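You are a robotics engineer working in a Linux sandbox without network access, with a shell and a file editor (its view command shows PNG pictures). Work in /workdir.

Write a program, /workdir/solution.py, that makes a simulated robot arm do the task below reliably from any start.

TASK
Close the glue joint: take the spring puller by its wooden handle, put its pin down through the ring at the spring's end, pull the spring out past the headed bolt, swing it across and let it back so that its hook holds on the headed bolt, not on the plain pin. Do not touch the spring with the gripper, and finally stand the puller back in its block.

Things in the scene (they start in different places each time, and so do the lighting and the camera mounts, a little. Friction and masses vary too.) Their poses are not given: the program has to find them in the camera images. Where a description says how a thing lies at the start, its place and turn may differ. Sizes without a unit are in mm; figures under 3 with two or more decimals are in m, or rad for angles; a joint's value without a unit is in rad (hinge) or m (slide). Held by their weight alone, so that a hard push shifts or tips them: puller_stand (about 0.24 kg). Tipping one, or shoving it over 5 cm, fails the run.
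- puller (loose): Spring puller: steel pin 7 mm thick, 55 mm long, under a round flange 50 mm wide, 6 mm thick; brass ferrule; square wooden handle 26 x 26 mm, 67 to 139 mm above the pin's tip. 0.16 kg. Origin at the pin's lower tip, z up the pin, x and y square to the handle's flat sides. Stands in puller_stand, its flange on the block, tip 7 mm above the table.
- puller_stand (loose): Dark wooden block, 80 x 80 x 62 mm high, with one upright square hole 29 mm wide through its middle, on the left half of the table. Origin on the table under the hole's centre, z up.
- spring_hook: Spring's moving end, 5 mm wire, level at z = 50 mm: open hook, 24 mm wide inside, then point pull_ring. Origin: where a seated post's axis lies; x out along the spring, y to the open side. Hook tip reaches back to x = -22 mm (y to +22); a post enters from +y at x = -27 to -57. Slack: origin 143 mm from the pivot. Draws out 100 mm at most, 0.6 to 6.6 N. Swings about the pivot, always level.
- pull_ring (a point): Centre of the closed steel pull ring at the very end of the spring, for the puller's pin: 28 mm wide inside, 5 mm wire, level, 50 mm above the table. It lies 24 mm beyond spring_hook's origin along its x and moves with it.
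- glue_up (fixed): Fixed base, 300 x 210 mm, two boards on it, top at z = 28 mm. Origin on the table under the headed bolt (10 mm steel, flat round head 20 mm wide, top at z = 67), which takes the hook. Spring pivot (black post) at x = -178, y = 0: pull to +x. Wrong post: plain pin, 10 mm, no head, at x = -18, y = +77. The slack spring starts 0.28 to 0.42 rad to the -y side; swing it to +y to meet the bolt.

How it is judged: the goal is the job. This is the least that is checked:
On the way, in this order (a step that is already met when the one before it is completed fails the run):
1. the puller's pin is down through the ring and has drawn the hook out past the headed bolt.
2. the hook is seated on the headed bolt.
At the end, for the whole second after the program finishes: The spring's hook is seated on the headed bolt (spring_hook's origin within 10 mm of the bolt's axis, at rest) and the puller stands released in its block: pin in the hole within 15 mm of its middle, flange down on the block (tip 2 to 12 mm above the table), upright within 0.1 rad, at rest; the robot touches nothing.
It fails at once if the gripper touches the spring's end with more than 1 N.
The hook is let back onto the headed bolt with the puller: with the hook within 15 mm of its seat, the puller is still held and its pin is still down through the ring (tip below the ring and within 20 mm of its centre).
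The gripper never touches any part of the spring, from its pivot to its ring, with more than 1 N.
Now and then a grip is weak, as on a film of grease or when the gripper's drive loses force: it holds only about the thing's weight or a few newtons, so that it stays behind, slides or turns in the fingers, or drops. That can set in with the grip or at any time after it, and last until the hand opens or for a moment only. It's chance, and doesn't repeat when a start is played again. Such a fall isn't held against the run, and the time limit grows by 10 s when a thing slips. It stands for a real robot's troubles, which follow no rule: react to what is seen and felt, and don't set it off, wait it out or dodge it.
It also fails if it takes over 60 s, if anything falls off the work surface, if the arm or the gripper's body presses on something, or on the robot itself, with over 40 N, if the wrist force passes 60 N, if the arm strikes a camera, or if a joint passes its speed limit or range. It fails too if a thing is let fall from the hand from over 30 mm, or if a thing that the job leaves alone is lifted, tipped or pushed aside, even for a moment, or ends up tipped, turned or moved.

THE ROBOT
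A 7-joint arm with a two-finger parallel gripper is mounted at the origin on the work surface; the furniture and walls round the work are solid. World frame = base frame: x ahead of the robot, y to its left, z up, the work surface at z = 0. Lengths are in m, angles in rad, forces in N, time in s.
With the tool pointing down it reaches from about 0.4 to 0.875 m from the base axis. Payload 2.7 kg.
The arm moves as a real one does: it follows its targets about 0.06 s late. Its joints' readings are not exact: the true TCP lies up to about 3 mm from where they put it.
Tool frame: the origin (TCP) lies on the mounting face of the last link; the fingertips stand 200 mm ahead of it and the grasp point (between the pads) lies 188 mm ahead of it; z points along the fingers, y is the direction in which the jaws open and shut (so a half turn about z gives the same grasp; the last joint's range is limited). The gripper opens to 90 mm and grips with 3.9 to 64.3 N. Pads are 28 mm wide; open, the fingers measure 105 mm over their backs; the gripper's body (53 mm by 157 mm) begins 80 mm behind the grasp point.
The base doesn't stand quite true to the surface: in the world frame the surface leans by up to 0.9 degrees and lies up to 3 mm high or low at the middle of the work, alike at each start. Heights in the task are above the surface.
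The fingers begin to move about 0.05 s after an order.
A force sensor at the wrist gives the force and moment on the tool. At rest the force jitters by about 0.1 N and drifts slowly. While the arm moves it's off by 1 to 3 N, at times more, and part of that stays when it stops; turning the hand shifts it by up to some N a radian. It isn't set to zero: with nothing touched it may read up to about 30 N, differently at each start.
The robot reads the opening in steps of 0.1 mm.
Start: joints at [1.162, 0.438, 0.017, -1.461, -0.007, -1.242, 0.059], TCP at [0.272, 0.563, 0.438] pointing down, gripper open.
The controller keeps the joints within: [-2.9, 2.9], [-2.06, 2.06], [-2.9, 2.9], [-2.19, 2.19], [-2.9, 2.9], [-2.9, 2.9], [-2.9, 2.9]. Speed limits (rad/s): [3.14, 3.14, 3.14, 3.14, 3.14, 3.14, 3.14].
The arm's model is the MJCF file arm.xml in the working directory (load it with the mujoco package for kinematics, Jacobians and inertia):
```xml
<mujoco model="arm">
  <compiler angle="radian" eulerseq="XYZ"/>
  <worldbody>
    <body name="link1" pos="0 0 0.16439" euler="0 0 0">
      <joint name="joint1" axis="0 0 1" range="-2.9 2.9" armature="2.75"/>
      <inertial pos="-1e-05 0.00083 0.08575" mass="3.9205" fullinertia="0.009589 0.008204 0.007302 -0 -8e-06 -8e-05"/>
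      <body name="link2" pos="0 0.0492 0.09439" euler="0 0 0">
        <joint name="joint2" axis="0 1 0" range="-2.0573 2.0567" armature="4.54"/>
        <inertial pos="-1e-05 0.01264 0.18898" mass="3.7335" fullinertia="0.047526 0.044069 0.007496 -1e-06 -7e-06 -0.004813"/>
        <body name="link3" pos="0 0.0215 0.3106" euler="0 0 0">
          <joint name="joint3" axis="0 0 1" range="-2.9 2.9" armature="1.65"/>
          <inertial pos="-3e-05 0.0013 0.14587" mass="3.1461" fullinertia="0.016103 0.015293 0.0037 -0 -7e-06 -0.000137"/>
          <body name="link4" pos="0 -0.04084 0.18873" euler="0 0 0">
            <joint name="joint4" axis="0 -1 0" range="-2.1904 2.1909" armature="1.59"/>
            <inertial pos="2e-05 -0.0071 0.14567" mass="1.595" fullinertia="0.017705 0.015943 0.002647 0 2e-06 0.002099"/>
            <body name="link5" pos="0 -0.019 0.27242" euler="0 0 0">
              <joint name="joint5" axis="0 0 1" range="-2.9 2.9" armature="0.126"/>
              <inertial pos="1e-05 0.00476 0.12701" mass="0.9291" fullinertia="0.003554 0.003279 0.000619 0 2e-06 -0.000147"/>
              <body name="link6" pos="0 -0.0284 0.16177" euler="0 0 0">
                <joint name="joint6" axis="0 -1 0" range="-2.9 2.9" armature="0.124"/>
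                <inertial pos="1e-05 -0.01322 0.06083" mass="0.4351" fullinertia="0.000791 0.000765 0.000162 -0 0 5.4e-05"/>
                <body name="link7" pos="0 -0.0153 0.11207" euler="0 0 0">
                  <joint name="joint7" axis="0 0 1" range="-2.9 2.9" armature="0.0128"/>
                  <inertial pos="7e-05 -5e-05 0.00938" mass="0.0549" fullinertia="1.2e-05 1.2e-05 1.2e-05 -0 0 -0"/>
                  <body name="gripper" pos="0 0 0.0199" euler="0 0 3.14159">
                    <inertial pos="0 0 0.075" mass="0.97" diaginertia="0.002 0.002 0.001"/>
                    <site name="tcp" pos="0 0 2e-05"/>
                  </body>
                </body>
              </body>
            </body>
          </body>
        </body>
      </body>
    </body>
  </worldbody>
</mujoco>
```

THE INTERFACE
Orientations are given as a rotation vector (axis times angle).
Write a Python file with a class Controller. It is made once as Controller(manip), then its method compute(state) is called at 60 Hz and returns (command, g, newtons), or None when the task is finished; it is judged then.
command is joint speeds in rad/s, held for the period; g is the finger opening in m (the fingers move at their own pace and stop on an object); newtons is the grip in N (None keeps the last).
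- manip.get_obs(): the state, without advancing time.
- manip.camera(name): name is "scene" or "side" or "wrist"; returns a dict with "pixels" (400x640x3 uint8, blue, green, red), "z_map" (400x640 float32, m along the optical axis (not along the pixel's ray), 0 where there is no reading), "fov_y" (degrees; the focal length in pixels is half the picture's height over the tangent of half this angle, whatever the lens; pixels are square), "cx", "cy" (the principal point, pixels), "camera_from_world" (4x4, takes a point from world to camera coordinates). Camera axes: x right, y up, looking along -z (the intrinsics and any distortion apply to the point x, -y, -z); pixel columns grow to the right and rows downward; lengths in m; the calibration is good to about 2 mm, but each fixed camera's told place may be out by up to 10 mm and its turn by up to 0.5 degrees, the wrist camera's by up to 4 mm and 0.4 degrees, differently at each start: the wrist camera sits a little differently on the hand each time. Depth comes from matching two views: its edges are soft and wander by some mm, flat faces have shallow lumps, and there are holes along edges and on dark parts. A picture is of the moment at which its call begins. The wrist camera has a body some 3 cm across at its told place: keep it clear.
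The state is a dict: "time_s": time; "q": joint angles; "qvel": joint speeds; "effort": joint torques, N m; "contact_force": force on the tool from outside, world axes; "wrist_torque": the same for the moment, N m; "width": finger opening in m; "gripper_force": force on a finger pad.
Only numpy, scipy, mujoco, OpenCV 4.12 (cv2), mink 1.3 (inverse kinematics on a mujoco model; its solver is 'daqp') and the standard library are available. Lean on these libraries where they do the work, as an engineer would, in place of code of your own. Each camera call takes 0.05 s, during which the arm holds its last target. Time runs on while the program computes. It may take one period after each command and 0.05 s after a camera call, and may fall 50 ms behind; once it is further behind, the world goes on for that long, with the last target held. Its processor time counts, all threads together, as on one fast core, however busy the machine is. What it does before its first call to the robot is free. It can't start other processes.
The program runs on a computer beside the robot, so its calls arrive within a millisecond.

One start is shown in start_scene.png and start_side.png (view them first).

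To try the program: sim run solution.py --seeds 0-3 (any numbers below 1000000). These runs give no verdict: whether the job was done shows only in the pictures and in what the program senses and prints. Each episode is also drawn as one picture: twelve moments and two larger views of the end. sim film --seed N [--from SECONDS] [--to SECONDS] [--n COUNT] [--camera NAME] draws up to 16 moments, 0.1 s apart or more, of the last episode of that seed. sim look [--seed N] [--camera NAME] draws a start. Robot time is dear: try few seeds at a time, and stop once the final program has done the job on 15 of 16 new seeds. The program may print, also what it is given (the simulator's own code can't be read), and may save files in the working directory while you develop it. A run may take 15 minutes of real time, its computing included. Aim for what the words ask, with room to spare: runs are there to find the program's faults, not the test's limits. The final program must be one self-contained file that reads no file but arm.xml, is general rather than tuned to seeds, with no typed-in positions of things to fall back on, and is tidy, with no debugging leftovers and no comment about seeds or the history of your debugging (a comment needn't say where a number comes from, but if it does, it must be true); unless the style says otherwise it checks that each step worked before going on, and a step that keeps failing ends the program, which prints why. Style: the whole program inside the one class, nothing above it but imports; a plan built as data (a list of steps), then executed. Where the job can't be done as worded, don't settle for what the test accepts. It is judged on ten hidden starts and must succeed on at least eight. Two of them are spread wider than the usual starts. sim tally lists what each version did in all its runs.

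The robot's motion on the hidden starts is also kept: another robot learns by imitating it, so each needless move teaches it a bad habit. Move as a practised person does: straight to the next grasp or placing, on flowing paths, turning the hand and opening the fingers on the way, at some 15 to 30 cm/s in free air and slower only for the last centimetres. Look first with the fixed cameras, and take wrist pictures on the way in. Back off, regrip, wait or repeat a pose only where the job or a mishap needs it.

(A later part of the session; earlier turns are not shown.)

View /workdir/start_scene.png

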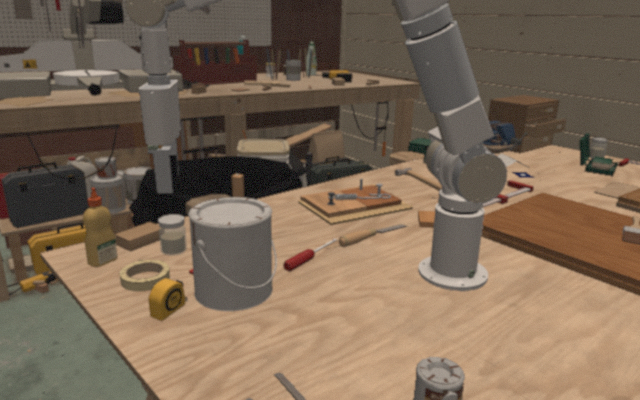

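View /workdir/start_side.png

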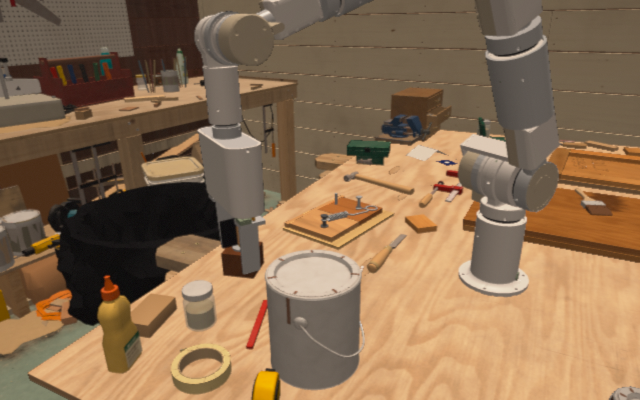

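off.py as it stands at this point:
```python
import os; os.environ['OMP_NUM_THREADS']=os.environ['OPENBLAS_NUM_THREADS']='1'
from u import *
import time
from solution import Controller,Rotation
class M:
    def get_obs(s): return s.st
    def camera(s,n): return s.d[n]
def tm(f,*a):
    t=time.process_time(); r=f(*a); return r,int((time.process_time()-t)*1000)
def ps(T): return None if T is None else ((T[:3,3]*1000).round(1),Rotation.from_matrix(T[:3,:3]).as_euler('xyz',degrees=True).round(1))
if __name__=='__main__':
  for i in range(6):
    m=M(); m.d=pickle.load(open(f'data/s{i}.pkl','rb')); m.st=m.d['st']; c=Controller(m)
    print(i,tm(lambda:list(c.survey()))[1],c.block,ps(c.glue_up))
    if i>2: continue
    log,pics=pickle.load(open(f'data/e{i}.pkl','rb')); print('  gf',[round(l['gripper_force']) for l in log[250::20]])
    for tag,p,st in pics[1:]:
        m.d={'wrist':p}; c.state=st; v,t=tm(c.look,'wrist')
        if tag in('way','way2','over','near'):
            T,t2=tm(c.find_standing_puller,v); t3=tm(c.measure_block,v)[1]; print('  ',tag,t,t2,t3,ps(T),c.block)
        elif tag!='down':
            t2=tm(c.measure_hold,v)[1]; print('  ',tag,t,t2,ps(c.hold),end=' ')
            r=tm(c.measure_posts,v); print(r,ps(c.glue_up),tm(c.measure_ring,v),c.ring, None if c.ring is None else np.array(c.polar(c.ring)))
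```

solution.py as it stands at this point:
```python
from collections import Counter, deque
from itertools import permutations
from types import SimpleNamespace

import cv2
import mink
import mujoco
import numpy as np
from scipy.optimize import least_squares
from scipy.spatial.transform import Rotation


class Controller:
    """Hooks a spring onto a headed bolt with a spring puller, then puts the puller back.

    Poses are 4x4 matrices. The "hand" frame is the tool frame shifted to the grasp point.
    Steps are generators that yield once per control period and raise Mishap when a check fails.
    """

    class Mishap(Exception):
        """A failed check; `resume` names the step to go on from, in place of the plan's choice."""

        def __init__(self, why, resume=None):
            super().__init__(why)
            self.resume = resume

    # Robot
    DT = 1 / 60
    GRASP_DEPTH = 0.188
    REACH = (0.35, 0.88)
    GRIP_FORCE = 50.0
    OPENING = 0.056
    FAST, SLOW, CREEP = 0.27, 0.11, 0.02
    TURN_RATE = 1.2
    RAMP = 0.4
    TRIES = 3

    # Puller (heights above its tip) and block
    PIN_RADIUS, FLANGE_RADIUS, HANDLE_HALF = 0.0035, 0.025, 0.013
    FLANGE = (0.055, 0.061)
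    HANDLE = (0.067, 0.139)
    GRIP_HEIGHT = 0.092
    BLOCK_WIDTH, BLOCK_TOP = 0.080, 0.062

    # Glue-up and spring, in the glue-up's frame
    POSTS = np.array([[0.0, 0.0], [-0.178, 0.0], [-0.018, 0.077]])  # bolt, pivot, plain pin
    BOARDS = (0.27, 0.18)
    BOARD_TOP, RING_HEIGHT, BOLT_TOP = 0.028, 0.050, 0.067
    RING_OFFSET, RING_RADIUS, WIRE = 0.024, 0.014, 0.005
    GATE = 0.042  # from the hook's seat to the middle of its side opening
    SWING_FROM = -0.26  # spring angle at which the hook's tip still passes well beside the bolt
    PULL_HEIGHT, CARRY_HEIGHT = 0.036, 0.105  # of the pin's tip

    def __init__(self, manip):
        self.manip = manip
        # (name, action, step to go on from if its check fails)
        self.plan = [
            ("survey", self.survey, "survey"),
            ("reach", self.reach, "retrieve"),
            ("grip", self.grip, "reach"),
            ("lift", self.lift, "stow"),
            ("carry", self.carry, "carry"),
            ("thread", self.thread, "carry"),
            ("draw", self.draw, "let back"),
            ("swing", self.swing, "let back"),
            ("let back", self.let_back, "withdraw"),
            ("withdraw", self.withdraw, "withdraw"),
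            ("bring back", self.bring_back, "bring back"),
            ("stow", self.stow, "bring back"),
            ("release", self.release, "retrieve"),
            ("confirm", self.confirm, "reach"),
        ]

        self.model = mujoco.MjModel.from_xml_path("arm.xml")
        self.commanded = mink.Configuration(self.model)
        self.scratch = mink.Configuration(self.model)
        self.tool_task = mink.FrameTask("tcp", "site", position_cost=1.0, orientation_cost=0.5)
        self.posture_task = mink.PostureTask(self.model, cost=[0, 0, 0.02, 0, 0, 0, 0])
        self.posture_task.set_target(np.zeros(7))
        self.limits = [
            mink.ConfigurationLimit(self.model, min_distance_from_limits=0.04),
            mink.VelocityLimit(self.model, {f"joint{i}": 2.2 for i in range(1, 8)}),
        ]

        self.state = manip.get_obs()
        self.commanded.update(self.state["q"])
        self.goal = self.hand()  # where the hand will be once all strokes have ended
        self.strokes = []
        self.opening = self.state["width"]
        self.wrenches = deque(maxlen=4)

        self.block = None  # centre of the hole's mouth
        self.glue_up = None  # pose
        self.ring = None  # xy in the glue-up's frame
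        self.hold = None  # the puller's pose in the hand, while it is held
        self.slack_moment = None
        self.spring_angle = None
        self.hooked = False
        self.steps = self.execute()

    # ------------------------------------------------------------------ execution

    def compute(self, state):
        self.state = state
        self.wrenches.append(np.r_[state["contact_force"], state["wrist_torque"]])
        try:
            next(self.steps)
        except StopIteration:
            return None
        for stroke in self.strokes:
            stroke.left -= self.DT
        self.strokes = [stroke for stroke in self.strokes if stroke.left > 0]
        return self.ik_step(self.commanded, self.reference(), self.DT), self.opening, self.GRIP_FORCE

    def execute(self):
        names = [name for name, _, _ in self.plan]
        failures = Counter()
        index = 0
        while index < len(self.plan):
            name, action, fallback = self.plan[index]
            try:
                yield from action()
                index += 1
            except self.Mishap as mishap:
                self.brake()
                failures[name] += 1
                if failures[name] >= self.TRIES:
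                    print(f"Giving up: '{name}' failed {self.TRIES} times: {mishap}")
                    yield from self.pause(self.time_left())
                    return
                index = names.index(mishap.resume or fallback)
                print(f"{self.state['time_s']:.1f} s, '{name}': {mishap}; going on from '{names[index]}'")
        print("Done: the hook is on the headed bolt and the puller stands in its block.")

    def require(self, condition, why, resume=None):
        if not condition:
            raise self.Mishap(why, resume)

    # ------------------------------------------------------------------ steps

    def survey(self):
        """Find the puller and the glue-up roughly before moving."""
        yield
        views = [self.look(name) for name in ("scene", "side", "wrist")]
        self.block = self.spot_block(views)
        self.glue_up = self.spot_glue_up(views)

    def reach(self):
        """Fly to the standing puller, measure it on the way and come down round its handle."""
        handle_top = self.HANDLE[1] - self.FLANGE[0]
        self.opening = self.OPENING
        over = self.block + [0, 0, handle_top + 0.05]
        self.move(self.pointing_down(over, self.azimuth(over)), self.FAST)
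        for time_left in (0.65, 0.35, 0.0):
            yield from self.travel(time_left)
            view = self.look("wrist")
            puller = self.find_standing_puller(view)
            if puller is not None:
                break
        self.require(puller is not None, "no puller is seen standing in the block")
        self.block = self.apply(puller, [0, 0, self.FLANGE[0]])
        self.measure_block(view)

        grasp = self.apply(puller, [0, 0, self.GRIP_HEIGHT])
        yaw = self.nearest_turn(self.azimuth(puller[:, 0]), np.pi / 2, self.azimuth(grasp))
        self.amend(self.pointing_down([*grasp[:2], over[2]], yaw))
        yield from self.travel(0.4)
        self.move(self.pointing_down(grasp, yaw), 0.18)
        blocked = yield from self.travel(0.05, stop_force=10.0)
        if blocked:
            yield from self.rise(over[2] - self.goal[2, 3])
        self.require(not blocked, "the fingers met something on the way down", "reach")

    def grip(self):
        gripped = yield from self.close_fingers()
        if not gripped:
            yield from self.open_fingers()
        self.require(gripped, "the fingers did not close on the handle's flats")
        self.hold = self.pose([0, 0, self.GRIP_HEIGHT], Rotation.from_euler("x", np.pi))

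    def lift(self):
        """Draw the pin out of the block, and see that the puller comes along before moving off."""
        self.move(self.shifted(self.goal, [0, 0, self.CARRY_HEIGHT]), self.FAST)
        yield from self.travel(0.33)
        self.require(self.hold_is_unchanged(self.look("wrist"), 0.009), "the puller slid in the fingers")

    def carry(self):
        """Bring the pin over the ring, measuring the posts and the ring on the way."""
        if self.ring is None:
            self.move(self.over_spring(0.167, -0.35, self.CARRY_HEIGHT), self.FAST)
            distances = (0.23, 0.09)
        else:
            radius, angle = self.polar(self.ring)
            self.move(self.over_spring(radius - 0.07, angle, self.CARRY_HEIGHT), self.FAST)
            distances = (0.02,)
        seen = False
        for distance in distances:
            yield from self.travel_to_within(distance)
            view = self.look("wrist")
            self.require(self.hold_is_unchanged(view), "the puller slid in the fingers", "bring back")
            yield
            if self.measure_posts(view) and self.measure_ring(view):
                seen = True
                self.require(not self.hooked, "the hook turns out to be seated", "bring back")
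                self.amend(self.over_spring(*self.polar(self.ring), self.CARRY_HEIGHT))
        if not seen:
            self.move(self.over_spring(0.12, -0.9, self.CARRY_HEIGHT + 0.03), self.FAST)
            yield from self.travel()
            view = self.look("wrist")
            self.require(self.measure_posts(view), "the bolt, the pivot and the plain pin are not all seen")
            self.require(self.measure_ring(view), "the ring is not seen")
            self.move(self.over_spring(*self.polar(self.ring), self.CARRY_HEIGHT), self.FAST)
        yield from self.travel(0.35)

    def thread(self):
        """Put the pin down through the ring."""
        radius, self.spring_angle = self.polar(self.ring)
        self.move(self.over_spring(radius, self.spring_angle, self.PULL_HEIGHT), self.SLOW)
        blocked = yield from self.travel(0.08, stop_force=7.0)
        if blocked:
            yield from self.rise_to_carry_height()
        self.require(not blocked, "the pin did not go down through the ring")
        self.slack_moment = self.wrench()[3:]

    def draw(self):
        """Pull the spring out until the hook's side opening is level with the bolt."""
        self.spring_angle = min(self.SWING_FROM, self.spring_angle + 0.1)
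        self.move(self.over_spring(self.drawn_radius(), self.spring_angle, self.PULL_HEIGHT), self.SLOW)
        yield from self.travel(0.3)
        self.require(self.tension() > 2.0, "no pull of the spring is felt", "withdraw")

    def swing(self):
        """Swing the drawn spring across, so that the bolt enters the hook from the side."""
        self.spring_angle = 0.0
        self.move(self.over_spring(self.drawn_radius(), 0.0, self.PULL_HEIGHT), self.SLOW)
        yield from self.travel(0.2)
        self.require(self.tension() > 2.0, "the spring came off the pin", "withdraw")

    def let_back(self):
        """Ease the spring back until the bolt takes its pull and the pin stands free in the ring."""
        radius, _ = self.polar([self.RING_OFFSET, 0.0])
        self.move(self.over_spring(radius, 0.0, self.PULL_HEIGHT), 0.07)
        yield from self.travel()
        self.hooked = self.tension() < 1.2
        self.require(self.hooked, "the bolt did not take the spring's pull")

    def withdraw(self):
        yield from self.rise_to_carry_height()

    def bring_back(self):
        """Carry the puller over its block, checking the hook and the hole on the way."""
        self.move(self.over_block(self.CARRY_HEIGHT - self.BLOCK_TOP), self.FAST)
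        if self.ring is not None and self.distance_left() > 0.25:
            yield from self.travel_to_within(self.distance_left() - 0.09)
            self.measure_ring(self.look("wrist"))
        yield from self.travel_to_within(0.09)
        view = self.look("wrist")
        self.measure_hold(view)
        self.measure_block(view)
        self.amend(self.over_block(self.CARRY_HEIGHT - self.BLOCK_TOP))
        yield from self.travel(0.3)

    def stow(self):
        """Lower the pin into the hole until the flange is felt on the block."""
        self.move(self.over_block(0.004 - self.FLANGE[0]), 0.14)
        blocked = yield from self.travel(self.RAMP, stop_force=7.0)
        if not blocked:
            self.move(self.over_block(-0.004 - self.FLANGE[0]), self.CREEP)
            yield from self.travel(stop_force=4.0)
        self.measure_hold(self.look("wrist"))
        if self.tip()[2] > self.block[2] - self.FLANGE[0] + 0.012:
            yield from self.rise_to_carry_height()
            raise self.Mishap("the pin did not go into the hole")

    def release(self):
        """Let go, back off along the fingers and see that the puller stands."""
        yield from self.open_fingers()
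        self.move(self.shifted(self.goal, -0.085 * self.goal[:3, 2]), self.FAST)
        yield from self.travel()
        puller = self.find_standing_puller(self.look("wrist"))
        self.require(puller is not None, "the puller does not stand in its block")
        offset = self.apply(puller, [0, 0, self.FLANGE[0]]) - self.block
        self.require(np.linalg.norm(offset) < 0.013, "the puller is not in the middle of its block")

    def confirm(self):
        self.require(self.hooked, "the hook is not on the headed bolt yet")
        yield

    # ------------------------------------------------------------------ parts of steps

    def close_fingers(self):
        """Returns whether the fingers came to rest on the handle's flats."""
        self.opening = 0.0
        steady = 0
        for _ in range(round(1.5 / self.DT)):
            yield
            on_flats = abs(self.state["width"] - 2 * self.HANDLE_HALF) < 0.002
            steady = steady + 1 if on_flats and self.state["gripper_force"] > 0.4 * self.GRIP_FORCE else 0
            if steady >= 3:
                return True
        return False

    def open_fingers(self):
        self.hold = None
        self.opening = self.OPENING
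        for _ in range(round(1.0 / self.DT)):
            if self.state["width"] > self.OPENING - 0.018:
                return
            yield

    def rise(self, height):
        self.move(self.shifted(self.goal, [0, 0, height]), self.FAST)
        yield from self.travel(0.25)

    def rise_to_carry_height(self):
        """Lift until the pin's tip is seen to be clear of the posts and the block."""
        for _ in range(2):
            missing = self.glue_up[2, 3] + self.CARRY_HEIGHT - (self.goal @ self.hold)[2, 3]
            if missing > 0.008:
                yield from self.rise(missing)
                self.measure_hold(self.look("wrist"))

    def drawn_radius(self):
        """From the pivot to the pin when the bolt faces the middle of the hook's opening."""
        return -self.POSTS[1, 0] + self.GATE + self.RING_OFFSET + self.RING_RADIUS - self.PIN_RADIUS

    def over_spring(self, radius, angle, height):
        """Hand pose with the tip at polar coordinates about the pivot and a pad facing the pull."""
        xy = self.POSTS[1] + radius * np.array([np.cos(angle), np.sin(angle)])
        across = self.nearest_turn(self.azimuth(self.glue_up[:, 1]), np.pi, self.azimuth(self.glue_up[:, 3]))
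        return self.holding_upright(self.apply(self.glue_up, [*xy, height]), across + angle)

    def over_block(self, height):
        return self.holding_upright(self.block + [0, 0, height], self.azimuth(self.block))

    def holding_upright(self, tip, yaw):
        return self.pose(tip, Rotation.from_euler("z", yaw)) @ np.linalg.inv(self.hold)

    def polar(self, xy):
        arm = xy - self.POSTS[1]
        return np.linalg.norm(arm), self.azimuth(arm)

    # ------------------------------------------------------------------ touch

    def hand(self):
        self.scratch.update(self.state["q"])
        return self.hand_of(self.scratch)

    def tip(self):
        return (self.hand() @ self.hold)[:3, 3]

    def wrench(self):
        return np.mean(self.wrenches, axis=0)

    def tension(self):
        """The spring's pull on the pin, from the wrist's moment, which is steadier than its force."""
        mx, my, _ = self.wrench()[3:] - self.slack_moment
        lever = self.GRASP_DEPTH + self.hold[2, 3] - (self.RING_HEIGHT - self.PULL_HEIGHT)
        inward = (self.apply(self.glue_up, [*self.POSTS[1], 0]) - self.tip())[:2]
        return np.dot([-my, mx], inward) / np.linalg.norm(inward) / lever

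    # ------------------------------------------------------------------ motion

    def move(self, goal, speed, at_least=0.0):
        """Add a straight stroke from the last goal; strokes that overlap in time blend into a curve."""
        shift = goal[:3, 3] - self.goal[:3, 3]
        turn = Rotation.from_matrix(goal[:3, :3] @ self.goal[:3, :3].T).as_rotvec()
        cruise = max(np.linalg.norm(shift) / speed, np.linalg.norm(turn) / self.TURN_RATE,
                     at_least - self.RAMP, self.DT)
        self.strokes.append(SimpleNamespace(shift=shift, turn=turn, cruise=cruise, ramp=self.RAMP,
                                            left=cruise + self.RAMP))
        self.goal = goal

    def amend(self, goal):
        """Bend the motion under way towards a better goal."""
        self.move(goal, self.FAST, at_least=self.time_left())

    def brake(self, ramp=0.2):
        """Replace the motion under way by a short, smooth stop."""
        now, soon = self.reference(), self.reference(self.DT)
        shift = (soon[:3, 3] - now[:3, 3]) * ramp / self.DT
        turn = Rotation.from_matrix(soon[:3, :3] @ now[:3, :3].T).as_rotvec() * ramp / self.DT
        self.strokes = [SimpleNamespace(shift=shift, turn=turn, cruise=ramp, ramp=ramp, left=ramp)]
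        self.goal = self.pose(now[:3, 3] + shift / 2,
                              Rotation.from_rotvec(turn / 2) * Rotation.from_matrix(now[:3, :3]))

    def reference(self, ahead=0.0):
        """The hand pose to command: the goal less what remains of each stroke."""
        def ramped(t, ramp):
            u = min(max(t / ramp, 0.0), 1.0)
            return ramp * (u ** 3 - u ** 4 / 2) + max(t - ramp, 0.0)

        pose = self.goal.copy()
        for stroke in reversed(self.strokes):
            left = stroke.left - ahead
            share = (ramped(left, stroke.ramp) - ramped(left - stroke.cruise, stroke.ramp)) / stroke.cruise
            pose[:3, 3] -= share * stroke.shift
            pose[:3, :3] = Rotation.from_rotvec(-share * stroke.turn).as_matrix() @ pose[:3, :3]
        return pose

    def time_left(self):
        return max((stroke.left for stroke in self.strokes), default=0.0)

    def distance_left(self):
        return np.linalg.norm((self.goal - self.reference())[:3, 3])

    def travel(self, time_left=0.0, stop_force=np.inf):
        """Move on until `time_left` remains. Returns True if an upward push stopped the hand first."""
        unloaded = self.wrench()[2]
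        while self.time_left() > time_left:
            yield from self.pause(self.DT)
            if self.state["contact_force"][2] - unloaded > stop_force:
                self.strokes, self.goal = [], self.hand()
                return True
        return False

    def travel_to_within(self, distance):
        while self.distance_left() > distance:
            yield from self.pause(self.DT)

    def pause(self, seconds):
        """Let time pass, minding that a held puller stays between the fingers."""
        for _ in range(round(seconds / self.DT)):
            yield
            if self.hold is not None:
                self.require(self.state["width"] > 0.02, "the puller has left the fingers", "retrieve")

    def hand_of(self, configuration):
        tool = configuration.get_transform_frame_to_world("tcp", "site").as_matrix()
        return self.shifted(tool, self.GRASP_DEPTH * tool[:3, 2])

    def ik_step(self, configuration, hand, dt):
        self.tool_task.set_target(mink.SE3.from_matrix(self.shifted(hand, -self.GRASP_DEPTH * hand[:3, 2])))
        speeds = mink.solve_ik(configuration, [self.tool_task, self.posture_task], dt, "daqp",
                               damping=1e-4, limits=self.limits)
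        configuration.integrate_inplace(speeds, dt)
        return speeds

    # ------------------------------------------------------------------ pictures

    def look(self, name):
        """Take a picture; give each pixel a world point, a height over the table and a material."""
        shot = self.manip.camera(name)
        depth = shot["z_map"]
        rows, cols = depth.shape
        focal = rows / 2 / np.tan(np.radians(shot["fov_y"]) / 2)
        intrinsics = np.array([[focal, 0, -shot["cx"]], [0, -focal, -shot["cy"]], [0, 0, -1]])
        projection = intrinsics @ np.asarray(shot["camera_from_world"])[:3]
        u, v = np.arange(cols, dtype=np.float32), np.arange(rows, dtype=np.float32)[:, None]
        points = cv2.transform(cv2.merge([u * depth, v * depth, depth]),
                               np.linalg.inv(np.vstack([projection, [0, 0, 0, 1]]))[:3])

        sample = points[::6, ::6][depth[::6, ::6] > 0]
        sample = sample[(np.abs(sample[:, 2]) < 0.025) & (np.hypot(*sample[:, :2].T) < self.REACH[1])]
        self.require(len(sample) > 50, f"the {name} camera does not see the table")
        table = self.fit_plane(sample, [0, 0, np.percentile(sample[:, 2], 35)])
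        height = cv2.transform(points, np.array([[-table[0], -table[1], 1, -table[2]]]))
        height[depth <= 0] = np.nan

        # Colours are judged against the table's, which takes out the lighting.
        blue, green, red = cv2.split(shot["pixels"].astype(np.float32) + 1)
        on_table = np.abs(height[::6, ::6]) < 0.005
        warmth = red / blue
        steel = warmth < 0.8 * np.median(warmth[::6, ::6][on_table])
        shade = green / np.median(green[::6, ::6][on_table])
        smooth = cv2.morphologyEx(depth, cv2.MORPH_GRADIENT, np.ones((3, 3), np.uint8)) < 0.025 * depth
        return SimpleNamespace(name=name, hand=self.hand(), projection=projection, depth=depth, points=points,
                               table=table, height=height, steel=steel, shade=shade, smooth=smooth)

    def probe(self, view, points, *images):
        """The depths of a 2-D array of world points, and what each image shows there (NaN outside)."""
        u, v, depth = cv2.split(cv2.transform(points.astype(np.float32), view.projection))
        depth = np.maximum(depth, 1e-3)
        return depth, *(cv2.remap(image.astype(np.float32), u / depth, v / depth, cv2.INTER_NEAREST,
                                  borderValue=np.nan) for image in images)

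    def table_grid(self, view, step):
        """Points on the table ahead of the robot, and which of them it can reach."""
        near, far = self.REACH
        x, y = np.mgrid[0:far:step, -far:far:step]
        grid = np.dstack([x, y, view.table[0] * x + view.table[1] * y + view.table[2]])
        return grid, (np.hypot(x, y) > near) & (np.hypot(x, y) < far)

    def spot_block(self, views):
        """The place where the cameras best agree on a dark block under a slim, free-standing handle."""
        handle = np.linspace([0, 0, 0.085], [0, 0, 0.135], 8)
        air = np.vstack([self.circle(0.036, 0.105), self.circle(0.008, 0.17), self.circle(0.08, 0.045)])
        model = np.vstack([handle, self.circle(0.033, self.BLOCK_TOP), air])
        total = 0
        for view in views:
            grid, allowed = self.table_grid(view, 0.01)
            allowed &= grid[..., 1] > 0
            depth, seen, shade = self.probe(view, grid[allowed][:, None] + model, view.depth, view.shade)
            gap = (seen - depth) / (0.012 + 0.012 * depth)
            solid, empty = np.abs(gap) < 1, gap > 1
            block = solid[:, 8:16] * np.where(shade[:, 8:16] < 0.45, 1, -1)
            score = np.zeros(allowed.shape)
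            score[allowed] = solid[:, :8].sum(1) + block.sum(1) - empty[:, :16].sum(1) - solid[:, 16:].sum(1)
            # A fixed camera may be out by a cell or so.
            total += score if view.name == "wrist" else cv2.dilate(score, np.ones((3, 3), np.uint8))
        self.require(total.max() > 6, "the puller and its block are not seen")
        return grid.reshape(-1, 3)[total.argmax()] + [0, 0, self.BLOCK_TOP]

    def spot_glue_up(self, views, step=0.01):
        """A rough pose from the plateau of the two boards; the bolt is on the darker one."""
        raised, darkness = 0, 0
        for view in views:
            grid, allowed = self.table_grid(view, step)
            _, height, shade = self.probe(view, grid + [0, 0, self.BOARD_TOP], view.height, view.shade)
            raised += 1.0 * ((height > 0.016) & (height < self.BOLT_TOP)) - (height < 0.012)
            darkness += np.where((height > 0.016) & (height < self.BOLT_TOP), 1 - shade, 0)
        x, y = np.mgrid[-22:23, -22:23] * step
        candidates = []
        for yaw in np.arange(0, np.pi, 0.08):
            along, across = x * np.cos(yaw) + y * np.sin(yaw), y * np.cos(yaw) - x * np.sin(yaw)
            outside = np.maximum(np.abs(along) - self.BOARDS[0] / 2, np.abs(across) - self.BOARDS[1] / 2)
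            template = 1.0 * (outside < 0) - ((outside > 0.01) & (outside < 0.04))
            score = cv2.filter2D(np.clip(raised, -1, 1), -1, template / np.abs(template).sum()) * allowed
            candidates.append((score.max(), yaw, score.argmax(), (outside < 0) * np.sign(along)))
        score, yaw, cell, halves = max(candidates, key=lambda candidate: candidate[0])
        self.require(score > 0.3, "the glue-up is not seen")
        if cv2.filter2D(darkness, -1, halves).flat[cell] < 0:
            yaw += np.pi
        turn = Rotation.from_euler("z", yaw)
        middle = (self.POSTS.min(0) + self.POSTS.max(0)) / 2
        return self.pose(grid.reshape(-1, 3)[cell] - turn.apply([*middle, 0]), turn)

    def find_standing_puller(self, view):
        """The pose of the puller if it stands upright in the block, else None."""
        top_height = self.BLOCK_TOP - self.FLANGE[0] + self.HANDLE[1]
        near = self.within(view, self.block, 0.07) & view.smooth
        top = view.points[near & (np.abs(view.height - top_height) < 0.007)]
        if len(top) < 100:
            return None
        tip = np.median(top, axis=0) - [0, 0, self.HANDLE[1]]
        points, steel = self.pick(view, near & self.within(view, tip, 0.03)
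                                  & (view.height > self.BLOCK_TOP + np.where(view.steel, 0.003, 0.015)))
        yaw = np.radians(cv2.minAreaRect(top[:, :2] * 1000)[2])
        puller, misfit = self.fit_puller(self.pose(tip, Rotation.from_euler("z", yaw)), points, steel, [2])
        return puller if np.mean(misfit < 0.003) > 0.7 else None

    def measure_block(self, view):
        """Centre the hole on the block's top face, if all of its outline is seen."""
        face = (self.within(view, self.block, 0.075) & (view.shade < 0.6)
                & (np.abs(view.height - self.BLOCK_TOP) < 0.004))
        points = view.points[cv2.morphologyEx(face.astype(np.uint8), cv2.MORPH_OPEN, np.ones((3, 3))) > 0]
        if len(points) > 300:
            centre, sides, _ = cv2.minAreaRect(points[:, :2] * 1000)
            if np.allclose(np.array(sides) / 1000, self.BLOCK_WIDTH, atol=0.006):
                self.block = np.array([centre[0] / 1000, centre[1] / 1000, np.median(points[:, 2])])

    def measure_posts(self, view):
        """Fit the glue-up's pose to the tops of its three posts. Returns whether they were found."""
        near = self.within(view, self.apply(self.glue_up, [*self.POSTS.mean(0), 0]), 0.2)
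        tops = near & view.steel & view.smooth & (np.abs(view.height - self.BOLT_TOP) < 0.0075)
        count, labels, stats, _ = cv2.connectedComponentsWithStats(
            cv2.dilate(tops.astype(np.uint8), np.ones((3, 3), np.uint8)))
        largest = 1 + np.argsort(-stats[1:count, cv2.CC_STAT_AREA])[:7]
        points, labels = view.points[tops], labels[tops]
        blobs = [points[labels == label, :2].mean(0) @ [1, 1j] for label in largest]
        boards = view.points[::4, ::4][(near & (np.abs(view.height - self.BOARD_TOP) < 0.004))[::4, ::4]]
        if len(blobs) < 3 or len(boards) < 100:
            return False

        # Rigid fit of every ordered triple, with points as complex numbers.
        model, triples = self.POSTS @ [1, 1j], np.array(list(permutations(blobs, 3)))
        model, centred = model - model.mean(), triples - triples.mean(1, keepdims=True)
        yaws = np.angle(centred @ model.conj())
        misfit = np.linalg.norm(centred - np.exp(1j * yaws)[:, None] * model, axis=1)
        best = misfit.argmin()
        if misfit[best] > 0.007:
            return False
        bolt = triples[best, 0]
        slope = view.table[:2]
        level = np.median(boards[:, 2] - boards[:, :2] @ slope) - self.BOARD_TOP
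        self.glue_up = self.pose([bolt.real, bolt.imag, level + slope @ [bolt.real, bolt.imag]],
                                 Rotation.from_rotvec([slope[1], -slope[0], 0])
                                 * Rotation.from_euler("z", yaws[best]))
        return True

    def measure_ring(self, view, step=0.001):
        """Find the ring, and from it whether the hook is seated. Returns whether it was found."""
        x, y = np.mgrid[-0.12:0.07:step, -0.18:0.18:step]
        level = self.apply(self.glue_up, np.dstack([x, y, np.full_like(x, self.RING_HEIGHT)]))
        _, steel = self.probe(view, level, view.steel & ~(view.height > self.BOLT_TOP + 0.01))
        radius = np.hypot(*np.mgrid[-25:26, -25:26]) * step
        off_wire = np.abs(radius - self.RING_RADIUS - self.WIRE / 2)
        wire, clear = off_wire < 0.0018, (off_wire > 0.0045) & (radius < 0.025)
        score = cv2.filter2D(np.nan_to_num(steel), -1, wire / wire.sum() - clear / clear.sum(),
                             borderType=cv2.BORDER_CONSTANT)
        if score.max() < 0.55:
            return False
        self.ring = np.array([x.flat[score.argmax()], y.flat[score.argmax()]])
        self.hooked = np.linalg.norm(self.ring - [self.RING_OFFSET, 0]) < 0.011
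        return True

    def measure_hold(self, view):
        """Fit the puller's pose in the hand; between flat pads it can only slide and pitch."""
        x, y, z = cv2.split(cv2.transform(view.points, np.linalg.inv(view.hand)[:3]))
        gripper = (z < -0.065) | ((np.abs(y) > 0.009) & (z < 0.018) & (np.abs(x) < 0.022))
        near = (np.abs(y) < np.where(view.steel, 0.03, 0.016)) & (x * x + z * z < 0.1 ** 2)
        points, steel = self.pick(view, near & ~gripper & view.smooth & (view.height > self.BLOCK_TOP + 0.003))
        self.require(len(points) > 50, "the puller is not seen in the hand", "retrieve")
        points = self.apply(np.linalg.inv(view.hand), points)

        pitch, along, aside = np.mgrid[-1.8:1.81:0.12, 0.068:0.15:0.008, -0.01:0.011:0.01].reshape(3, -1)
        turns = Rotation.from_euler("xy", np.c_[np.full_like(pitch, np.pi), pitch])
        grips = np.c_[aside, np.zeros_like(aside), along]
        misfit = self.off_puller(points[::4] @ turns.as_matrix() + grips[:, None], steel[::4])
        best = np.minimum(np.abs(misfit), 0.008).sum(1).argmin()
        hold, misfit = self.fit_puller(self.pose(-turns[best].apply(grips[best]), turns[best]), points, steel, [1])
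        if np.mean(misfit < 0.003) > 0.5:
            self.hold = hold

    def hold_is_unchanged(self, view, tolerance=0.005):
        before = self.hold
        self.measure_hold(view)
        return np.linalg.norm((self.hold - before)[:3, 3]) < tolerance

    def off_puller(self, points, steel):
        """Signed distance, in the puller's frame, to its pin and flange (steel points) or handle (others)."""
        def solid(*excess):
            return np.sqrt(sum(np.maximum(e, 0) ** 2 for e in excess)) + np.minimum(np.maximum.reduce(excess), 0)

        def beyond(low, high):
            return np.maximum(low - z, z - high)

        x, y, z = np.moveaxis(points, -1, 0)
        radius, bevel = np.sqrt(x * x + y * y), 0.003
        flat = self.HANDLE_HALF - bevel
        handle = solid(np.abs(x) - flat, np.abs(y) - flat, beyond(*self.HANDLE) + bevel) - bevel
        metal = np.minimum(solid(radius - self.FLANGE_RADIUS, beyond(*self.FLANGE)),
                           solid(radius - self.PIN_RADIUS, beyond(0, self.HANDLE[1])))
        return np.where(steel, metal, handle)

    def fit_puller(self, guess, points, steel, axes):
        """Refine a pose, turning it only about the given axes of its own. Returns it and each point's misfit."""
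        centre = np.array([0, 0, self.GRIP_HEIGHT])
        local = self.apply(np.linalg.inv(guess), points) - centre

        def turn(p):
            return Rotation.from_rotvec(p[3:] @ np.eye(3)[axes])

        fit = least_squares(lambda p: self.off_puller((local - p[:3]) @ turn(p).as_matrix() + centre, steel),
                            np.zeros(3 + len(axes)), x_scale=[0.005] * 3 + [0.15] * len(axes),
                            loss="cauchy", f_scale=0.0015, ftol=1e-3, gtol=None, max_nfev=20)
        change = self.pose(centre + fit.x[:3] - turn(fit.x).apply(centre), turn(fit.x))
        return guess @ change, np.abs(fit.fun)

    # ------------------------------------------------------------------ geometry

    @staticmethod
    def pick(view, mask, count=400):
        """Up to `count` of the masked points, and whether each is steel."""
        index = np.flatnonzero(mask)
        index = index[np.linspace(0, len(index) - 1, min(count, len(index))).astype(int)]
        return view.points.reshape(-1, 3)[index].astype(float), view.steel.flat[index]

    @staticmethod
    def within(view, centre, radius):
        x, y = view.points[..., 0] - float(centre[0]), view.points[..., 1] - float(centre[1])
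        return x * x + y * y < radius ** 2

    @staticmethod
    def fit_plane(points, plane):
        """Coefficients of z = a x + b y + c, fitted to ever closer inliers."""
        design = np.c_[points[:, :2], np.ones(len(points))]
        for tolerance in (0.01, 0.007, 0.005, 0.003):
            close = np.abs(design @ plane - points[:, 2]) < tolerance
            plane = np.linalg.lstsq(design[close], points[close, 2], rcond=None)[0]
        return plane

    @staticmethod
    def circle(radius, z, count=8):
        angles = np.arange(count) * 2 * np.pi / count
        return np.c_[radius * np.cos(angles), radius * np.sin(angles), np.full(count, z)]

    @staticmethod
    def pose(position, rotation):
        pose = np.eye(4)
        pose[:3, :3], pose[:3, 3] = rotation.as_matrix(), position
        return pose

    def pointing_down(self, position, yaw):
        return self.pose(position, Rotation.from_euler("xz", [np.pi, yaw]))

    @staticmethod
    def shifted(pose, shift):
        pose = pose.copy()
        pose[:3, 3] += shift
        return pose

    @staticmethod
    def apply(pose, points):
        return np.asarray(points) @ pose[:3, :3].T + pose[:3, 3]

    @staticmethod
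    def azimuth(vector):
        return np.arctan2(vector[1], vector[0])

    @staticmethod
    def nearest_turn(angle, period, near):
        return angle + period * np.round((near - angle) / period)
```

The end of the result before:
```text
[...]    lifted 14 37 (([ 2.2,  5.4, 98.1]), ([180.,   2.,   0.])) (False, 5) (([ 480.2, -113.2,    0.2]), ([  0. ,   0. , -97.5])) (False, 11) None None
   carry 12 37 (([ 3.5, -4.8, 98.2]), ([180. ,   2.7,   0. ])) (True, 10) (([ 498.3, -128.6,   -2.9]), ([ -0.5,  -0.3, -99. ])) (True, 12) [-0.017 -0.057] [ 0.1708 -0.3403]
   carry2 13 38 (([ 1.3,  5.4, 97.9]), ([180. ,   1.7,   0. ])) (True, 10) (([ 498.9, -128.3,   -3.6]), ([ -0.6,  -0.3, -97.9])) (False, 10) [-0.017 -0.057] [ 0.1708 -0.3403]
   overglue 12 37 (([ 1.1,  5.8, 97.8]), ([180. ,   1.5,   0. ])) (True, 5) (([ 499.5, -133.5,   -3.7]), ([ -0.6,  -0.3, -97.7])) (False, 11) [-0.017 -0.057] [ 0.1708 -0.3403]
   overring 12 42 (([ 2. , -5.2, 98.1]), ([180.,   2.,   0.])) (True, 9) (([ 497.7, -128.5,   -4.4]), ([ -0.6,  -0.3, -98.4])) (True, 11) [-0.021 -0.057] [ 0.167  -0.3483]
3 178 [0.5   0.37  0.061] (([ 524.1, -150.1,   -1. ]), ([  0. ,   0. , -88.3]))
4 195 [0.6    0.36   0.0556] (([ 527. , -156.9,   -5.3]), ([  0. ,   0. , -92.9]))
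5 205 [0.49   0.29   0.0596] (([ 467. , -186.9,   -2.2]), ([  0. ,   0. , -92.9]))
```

```bash
cd /workdir; cat > v5.py <<'E'
from off import *
rows=[]
for i in (0,1):
    m=M(); m.d=pickle.load(open(f'data/s{i}.pkl','rb')); m.st=m.d['st']; c=Controller(m); list(c.survey())
    log,pics=pickle.load(open(f'data/e{i}.pkl','rb')); row=[]
    f=c.fit_puller
    def g(guess,P,S,ax):
        T,mf=f(guess,P,S,ax); L=c.apply(np.linalg.inv(T),P); print(np.mean(mf<.003),S.mean())
        for a in (0,1):
            im=np.full((500,320,3),255,'u1'); px=lambda x,z:(int(160+x*4000),int(490-(z-.04)*4000))
            cv2.rectangle(im,px(-.013,.067),px(.013,.139),(0,180,0)); cv2.rectangle(im,px(-.025,.055),px(.025,.061),(0,180,0))
            for p,s in zip(L,S): cv2.circle(im,px(p[a],p[2]),1,(255,0,0) if s else (0,0,255),-1)
            row.append(im)
        return T,mf
    c.fit_puller=g
    for tag,p,st in pics[1:]:
        m.d={'wrist':p}; c.state=st; v=c.look('wrist')
        if tag in('way','over'): c.find_standing_puller(v)
        if tag=='lifted': c.measure_hold(v)
    rows.append(np.hstack(row))
cv2.imwrite('pics/z.png',np.vstack(rows))
E
python v5.py
```

View /workdir/pics/z.png

```text
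0.9925 0.4025
0.145 0.935
0.755 0.3475
1.0 0.425
0.215 0.905
1.0 0.32
```

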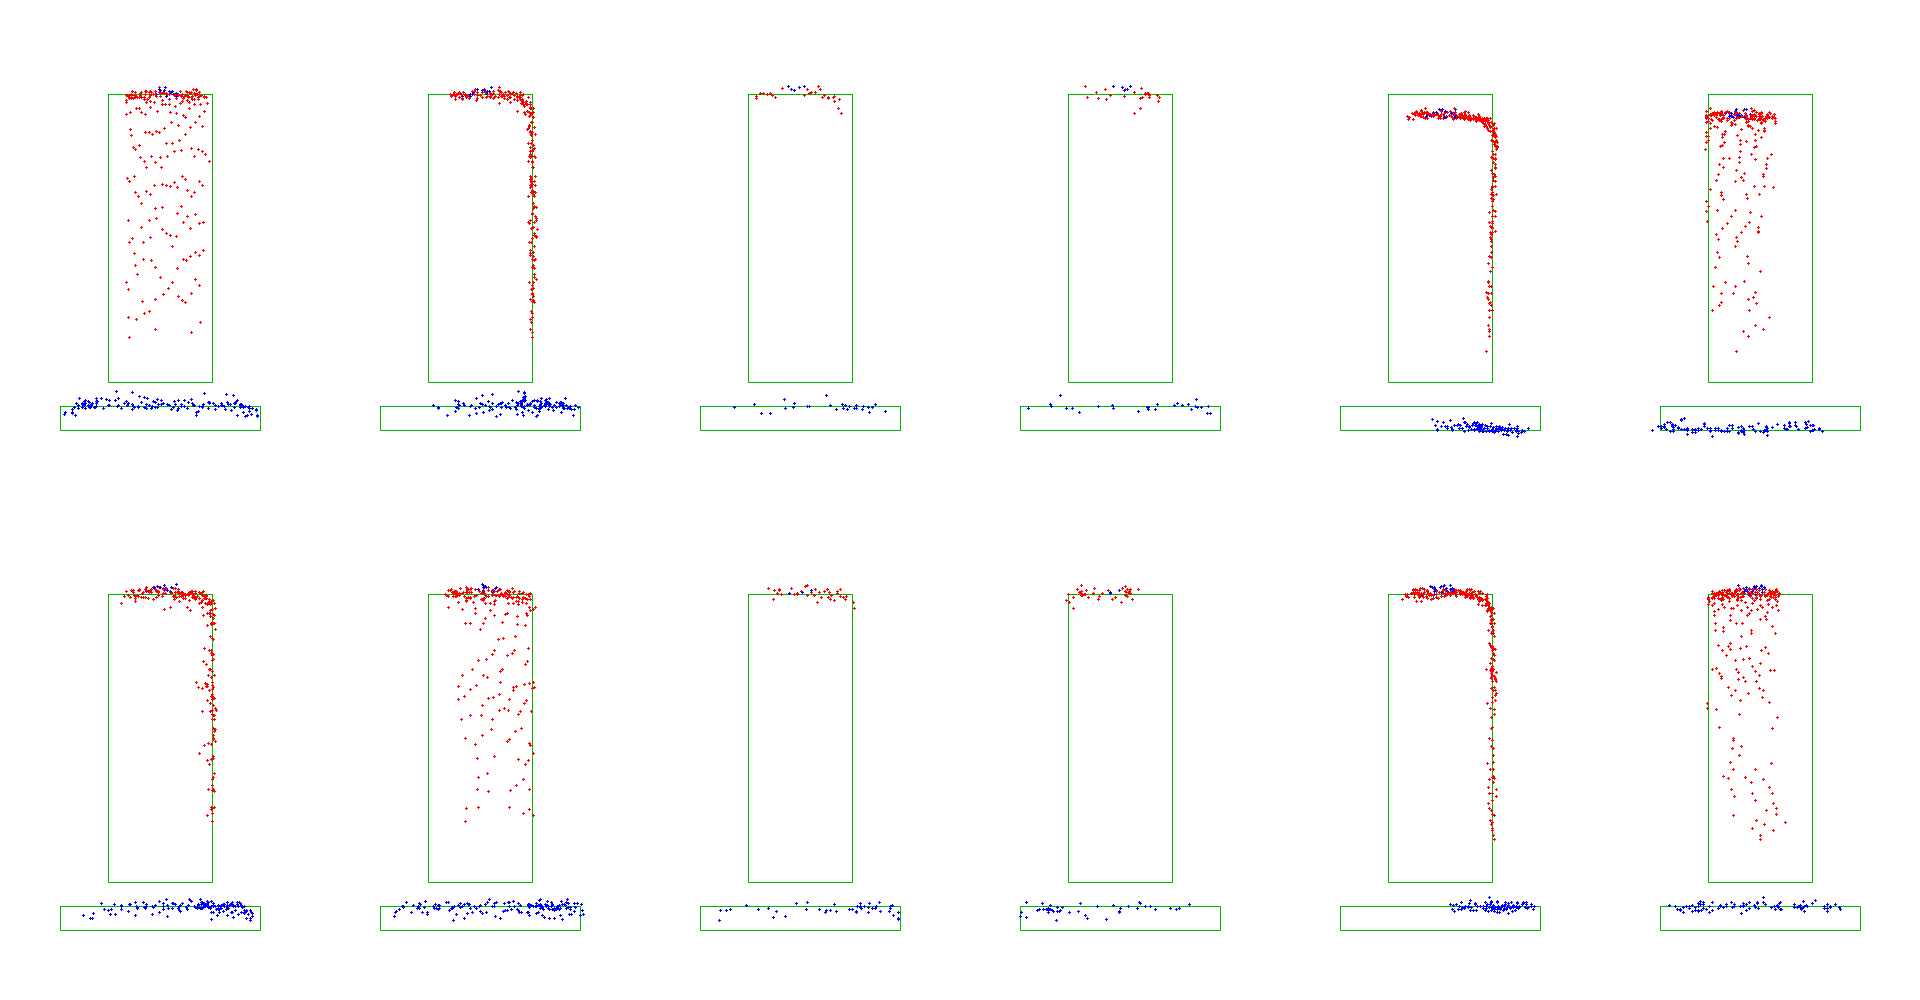

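```bash
cd /workdir; python - <<'E'
s=open('solution.py').read()
a=s.index('    def off_puller'); b=s.index('    # ------------------------------------------------------------------ geometry')
s=s[:a]+'''    def off_puller(self, points, steel, eye):
        """Signed distance, in the puller's frame, to those of its steel or wooden faces that `eye` can see."""
        def beyond_faces(p):
            x, y, z = np.moveaxis(p, -1, 0)
            radius, half = np.sqrt(x * x + y * y), self.HANDLE_HALF
            return ([x - half, -x - half, y - half, -y - half, self.HANDLE[0] - z, z - self.HANDLE[1]],
                    [radius - self.FLANGE_RADIUS, self.FLANGE[0] - z, z - self.FLANGE[1]],
                    [radius - self.PIN_RADIUS, -z, z - self.HANDLE[1]])

        def distance(beyond, eye_beyond):
            beyond = np.array(beyond)
            behind = np.clip(np.where(np.array(eye_beyond) > 0, beyond, -1).max(0), -1, 0)
            return np.sqrt((np.maximum(beyond, 0) ** 2).sum(0) + behind ** 2) * np.where(behind < 0, -1, 1)

        handle, flange, pin = map(distance, beyond_faces(points), beyond_faces(eye))
        return np.where(steel, np.where(np.abs(flange) < np.abs(pin), flange, pin), handle)

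    def fit_puller(self, guess, points, steel, eye, axes):
        """Refine a pose, turning it only about the given axes of its own. Returns it and each point's misfit."""
        centre = np.array([0, 0, self.GRIP_HEIGHT])
        local = self.apply(np.linalg.inv(guess), np.vstack([points, eye])) - centre
        scale = np.array([0.005] * 3 + [0.15] * len(axes))

        def turn(p):
            return Rotation.from_rotvec(p[3:] @ np.eye(3)[axes])

        def residuals(p):
            moved = (local - p[:3]) @ turn(p).as_matrix() + centre
            return np.r_[self.off_puller(moved[:-1], steel, moved[-1:]), 0.003 * p / scale]

        fit = least_squares(residuals, 0 * scale, x_scale=scale, loss="soft_l1", f_scale=0.001,
                            ftol=1e-3, gtol=None, max_nfev=15)
        change = self.pose(centre + fit.x[:3] - turn(fit.x).apply(centre), turn(fit.x))
        return guess @ change, np.abs(fit.fun[:len(points)])

'''+s[b:]
s=s.replace('''        points = cv2.transform(cv2.merge([u * depth, v * depth, depth]),
                               np.linalg.inv(np.vstack([projection, [0, 0, 0, 1]]))[:3])
''','''        unproject = np.linalg.inv(np.vstack([projection, [0, 0, 0, 1]]))[:3]
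        points = cv2.transform(cv2.merge([u * depth, v * depth, depth]), unproject)
''')
s=s.replace('''projection=projection, depth=depth, points=points,
                               table=table,''','''eye=unproject[:, 3], projection=projection, depth=depth,
                               points=points, table=table,''')
a=s.index('        tip = np.median(top'); b=s.index('        return puller if np.mean')
s=s[:a]+'''        (x, y), _, yaw = cv2.minAreaRect(top[:, :2] * 1000)
        guess = self.pose([x / 1000, y / 1000, np.median(top[:, 2]) - self.HANDLE[1]],
                          Rotation.from_euler("z", yaw, degrees=True))
        above_block = view.height > self.BLOCK_TOP + np.where(view.steel, 0.003, 0.015)
        points, steel = self.pick(view, near & self.within(view, guess[:, 3], 0.027) & above_block)
        puller, misfit = self.fit_puller(guess, points, steel, view.eye, axes=[2])
'''+s[b:]
s=s.replace("0.07) & view.smooth\n","0.07) & view.smooth & (view.height < top_height + 0.007)\n")
s=s.replace("near & (np.abs(view.height - top_height) < 0.007)]","near & (view.height > top_height - 0.007)]")
s=s.replace('''        points = self.apply(np.linalg.inv(view.hand), points)
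''','''        points, eye = (self.apply(np.linalg.inv(view.hand), p) for p in (points, view.eye))
''')
s=s.replace('''        misfit = self.off_puller(points[::4] @ turns.as_matrix() + grips[:, None], steel[::4])
''','''        local = (np.vstack([points[::6], eye]) @ turns.as_matrix() + grips[:, None]).astype(np.float32)
        misfit = self.off_puller(local[:, :-1], steel[::6], local[:, -1:])
''')
s=s.replace('''        hold, misfit = self.fit_puller(self.pose(-turns[best].apply(grips[best]), turns[best]), points, steel, [1])
''','''        guess = self.pose(-turns[best].apply(grips[best]), turns[best])
        hold, misfit = self.fit_puller(guess, points, steel, eye, axes=[1])
''')
open('solution.py','w').write(s)
E
python off.py | sed 's/array//g' | cut -c1-110
```

```text
0 184 [0.59   0.36   0.0601] (([ 490.2, -203.2,   -1.6]), ([  0. ,   0. , -97.5]))
  gf [0, 50, 50, 36, 36, 36, 36, 36, 36, 36, 36, 36, 36, 36, 36, 36, 36]
   way 12 18 3 (([603.6, 349.9,   4.5]), ([ 0. ,  0. , 24.2])) [0.6039 0.3507 0.0597]
   way2 11 16 5 (([603. , 348.7,   4.5]), ([ 0. ,  0. , 20.5])) [0.603  0.3505 0.0596]
   over 18 26 4 (([602.8, 349.7,   4.5]), ([ 0. ,  0. , 27.4])) [0.6034 0.3503 0.0596]
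   near 9 19 4 (([602.9, 349.4,   4.5]), ([ 0. ,  0. , 19.4])) [0.6037 0.3508 0.0596]
   closed 9 26 (([ -2.2,   1.1, 103.3]), ([180. ,  -0.4,   0. ])) (False, 8) (([ 490.2, -203.2,   -1.6]), ([  
   lifted 13 31 (([ -1.4,   0.8, 103.4]), ([180. ,  -0.1,   0. ])) (False, 6) (([ 490.2, -203.2,   -1.6]), ([ 
   carry 9 31 (([ -1. ,   0.6, 103.2]), ([180. ,   0.1,   0. ])) (True, 7) (([ 513.8, -219. ,   -2.7]), ([  -0
   carry2 8 25 (([ -0.4,   1.2, 103.3]), ([180. ,   0.4,   0. ])) (True, 6) (([ 513.8, -220.4,   -2.7]), ([  -
   overglue 8 30 (([ -1.6,   0.7, 103.3]), ([180. ,  -0.2,   0. ])) (True, 7) (([ 512.7, -220.9,   -2.6]), ([ 
   overring 8 36 (([ -0.8,   0.8, 103.3]), ([180. ,   0.2,   0. ])) (True, 9) (([ 513. , -221.8,   -2.6]), ([ 
1 235 [0.51   0.28   0.0579] (([ 504.3, -176.8,   -3.5]), ([  0.,   0., -70.]))
  gf [0, 50, 50, 50, 50, 50, 50, 50, 50, 50, 50, 50, 50, 50, 50, 50, 50]
   way 13 26 5 (([515.3, 286. ,   2.8]), ([ 0. ,  0. , 69.5])) [0.5141 0.2864 0.0575]
   way2 9 19 4 (([511.4, 286.8,   2.7]), ([ 0. ,  0. , 68.5])) [0.5122 0.287  0.0573]
   over 9 23 7 (([511.4, 287.1,   2.7]), ([ 0.,  0., 69.])) [0.5128 0.2873 0.0572]
   near 9 19 4 (([512.8, 284.1,   2.7]), ([ 0. ,  0. , 69.9])) [0.5125 0.2845 0.0574]
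   closed 9 29 (([ -4.3,  -4.4, 102.7]), ([180. ,  -0.7,   0. ])) (False, 6) (([ 504.3, -176.8,   -3.5]), ([  
   lifted 10 32 (([ -4.1,  -4.5, 102.8]), ([180. ,  -0.7,   0. ])) (False, 5) (([ 504.3, -176.8,   -3.5]), ([ 
   carry 10 26 (([ -5.3,  -4.6, 102.6]), ([180. ,  -1.4,   0. ])) (False, 9) (([ 504.3, -176.8,   -3.5]), ([  
   carry2 8 29 (([ -5.2,  -4.5, 102.6]), ([180. ,  -1.2,   0. ])) (True, 5) (([ 523.3, -168.1,   -5.9]), ([ -0
   overglue 10 26 (([ -4. ,  -4.5, 102.7]), ([180. ,  -0.7,   0. ])) (True, 8) (([ 523.4, -167.9,   -6.1]), ([
   overring 11 29 (([ -4.7,  -1.8, 102.7]), ([180. ,  -0.9,   0. ])) (True, 10) (([ 522.7, -167.9,   -6.1]), (
2 160 [0.53   0.33   0.0614] (([ 480.2, -113.2,    0.2]), ([  0. ,   0. , -97.5]))
  gf [0, 50, 50, 50, 50, 50, 50, 50, 50, 50, 50, 50, 50, 50, 50, 50, 50]
   way 8 16 4 (([532.3, 312.3,   4.4]), ([ 0.,  0., 59.])) [0.5317 0.3132 0.0596]
   way2 11 21 6 (([530.1, 312.7,   3.8]), ([ 0. ,  0. , 61.1])) [0.5311 0.3132 0.0588]
   over 13 26 6 (([529.6, 313.2,   3.5]), ([ 0. ,  0. , 62.7])) [0.5311 0.3138 0.0586]
   near 11 26 7 (([534.2, 311.5,   3.4]), ([ 0. ,  0. , 62.3])) [0.5329 0.3124 0.0586]
   closed 13 30 (([ -0.9,  -1.2, 103.5]), ([180. ,   0.3,   0. ])) (False, 6) (([ 480.2, -113.2,    0.2]), ([ 
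   lifted 9 38 (([ -1.3,   0.7, 103.5]), ([180. ,   0.2,   0. ])) (False, 7) (([ 480.2, -113.2,    0.2]), ([  
   carry 16 37 (([ -1. ,   0.2, 103.4]), ([180. ,   0.4,   0. ])) (True, 8) (([ 498.3, -128.6,   -2.9]), ([ -0
   carry2 15 32 (([ -1.1,   0.6, 103.4]), ([180. ,   0.3,   0. ])) (True, 9) (([ 498.9, -128.3,   -3.6]), ([ -
   overglue 9 42 (([ -1.3,   0. , 103.4]), ([180. ,   0.2,   0. ])) (True, 6) (([ 499.5, -133.5,   -3.7]), ([ 
   overring 11 45 (([ -1.8,   0.3, 103.4]), ([180. ,  -0.1,   0. ])) (True, 6) (([ 497.7, -128.5,   -4.4]), ([
3 223 [0.5   0.37  0.061] (([ 524.1, -150.1,   -1. ]), ([  0. ,   0. , -88.3]))
4 227 [0.6    0.36   0.0556] (([ 527. , -156.9,   -5.3]), ([  0. ,   0. , -92.9]))
5 204 [0.49   0.29   0.0596] (([ 467. , -186.9,   -2.2]), ([  0. ,   0. , -92.9]))
```

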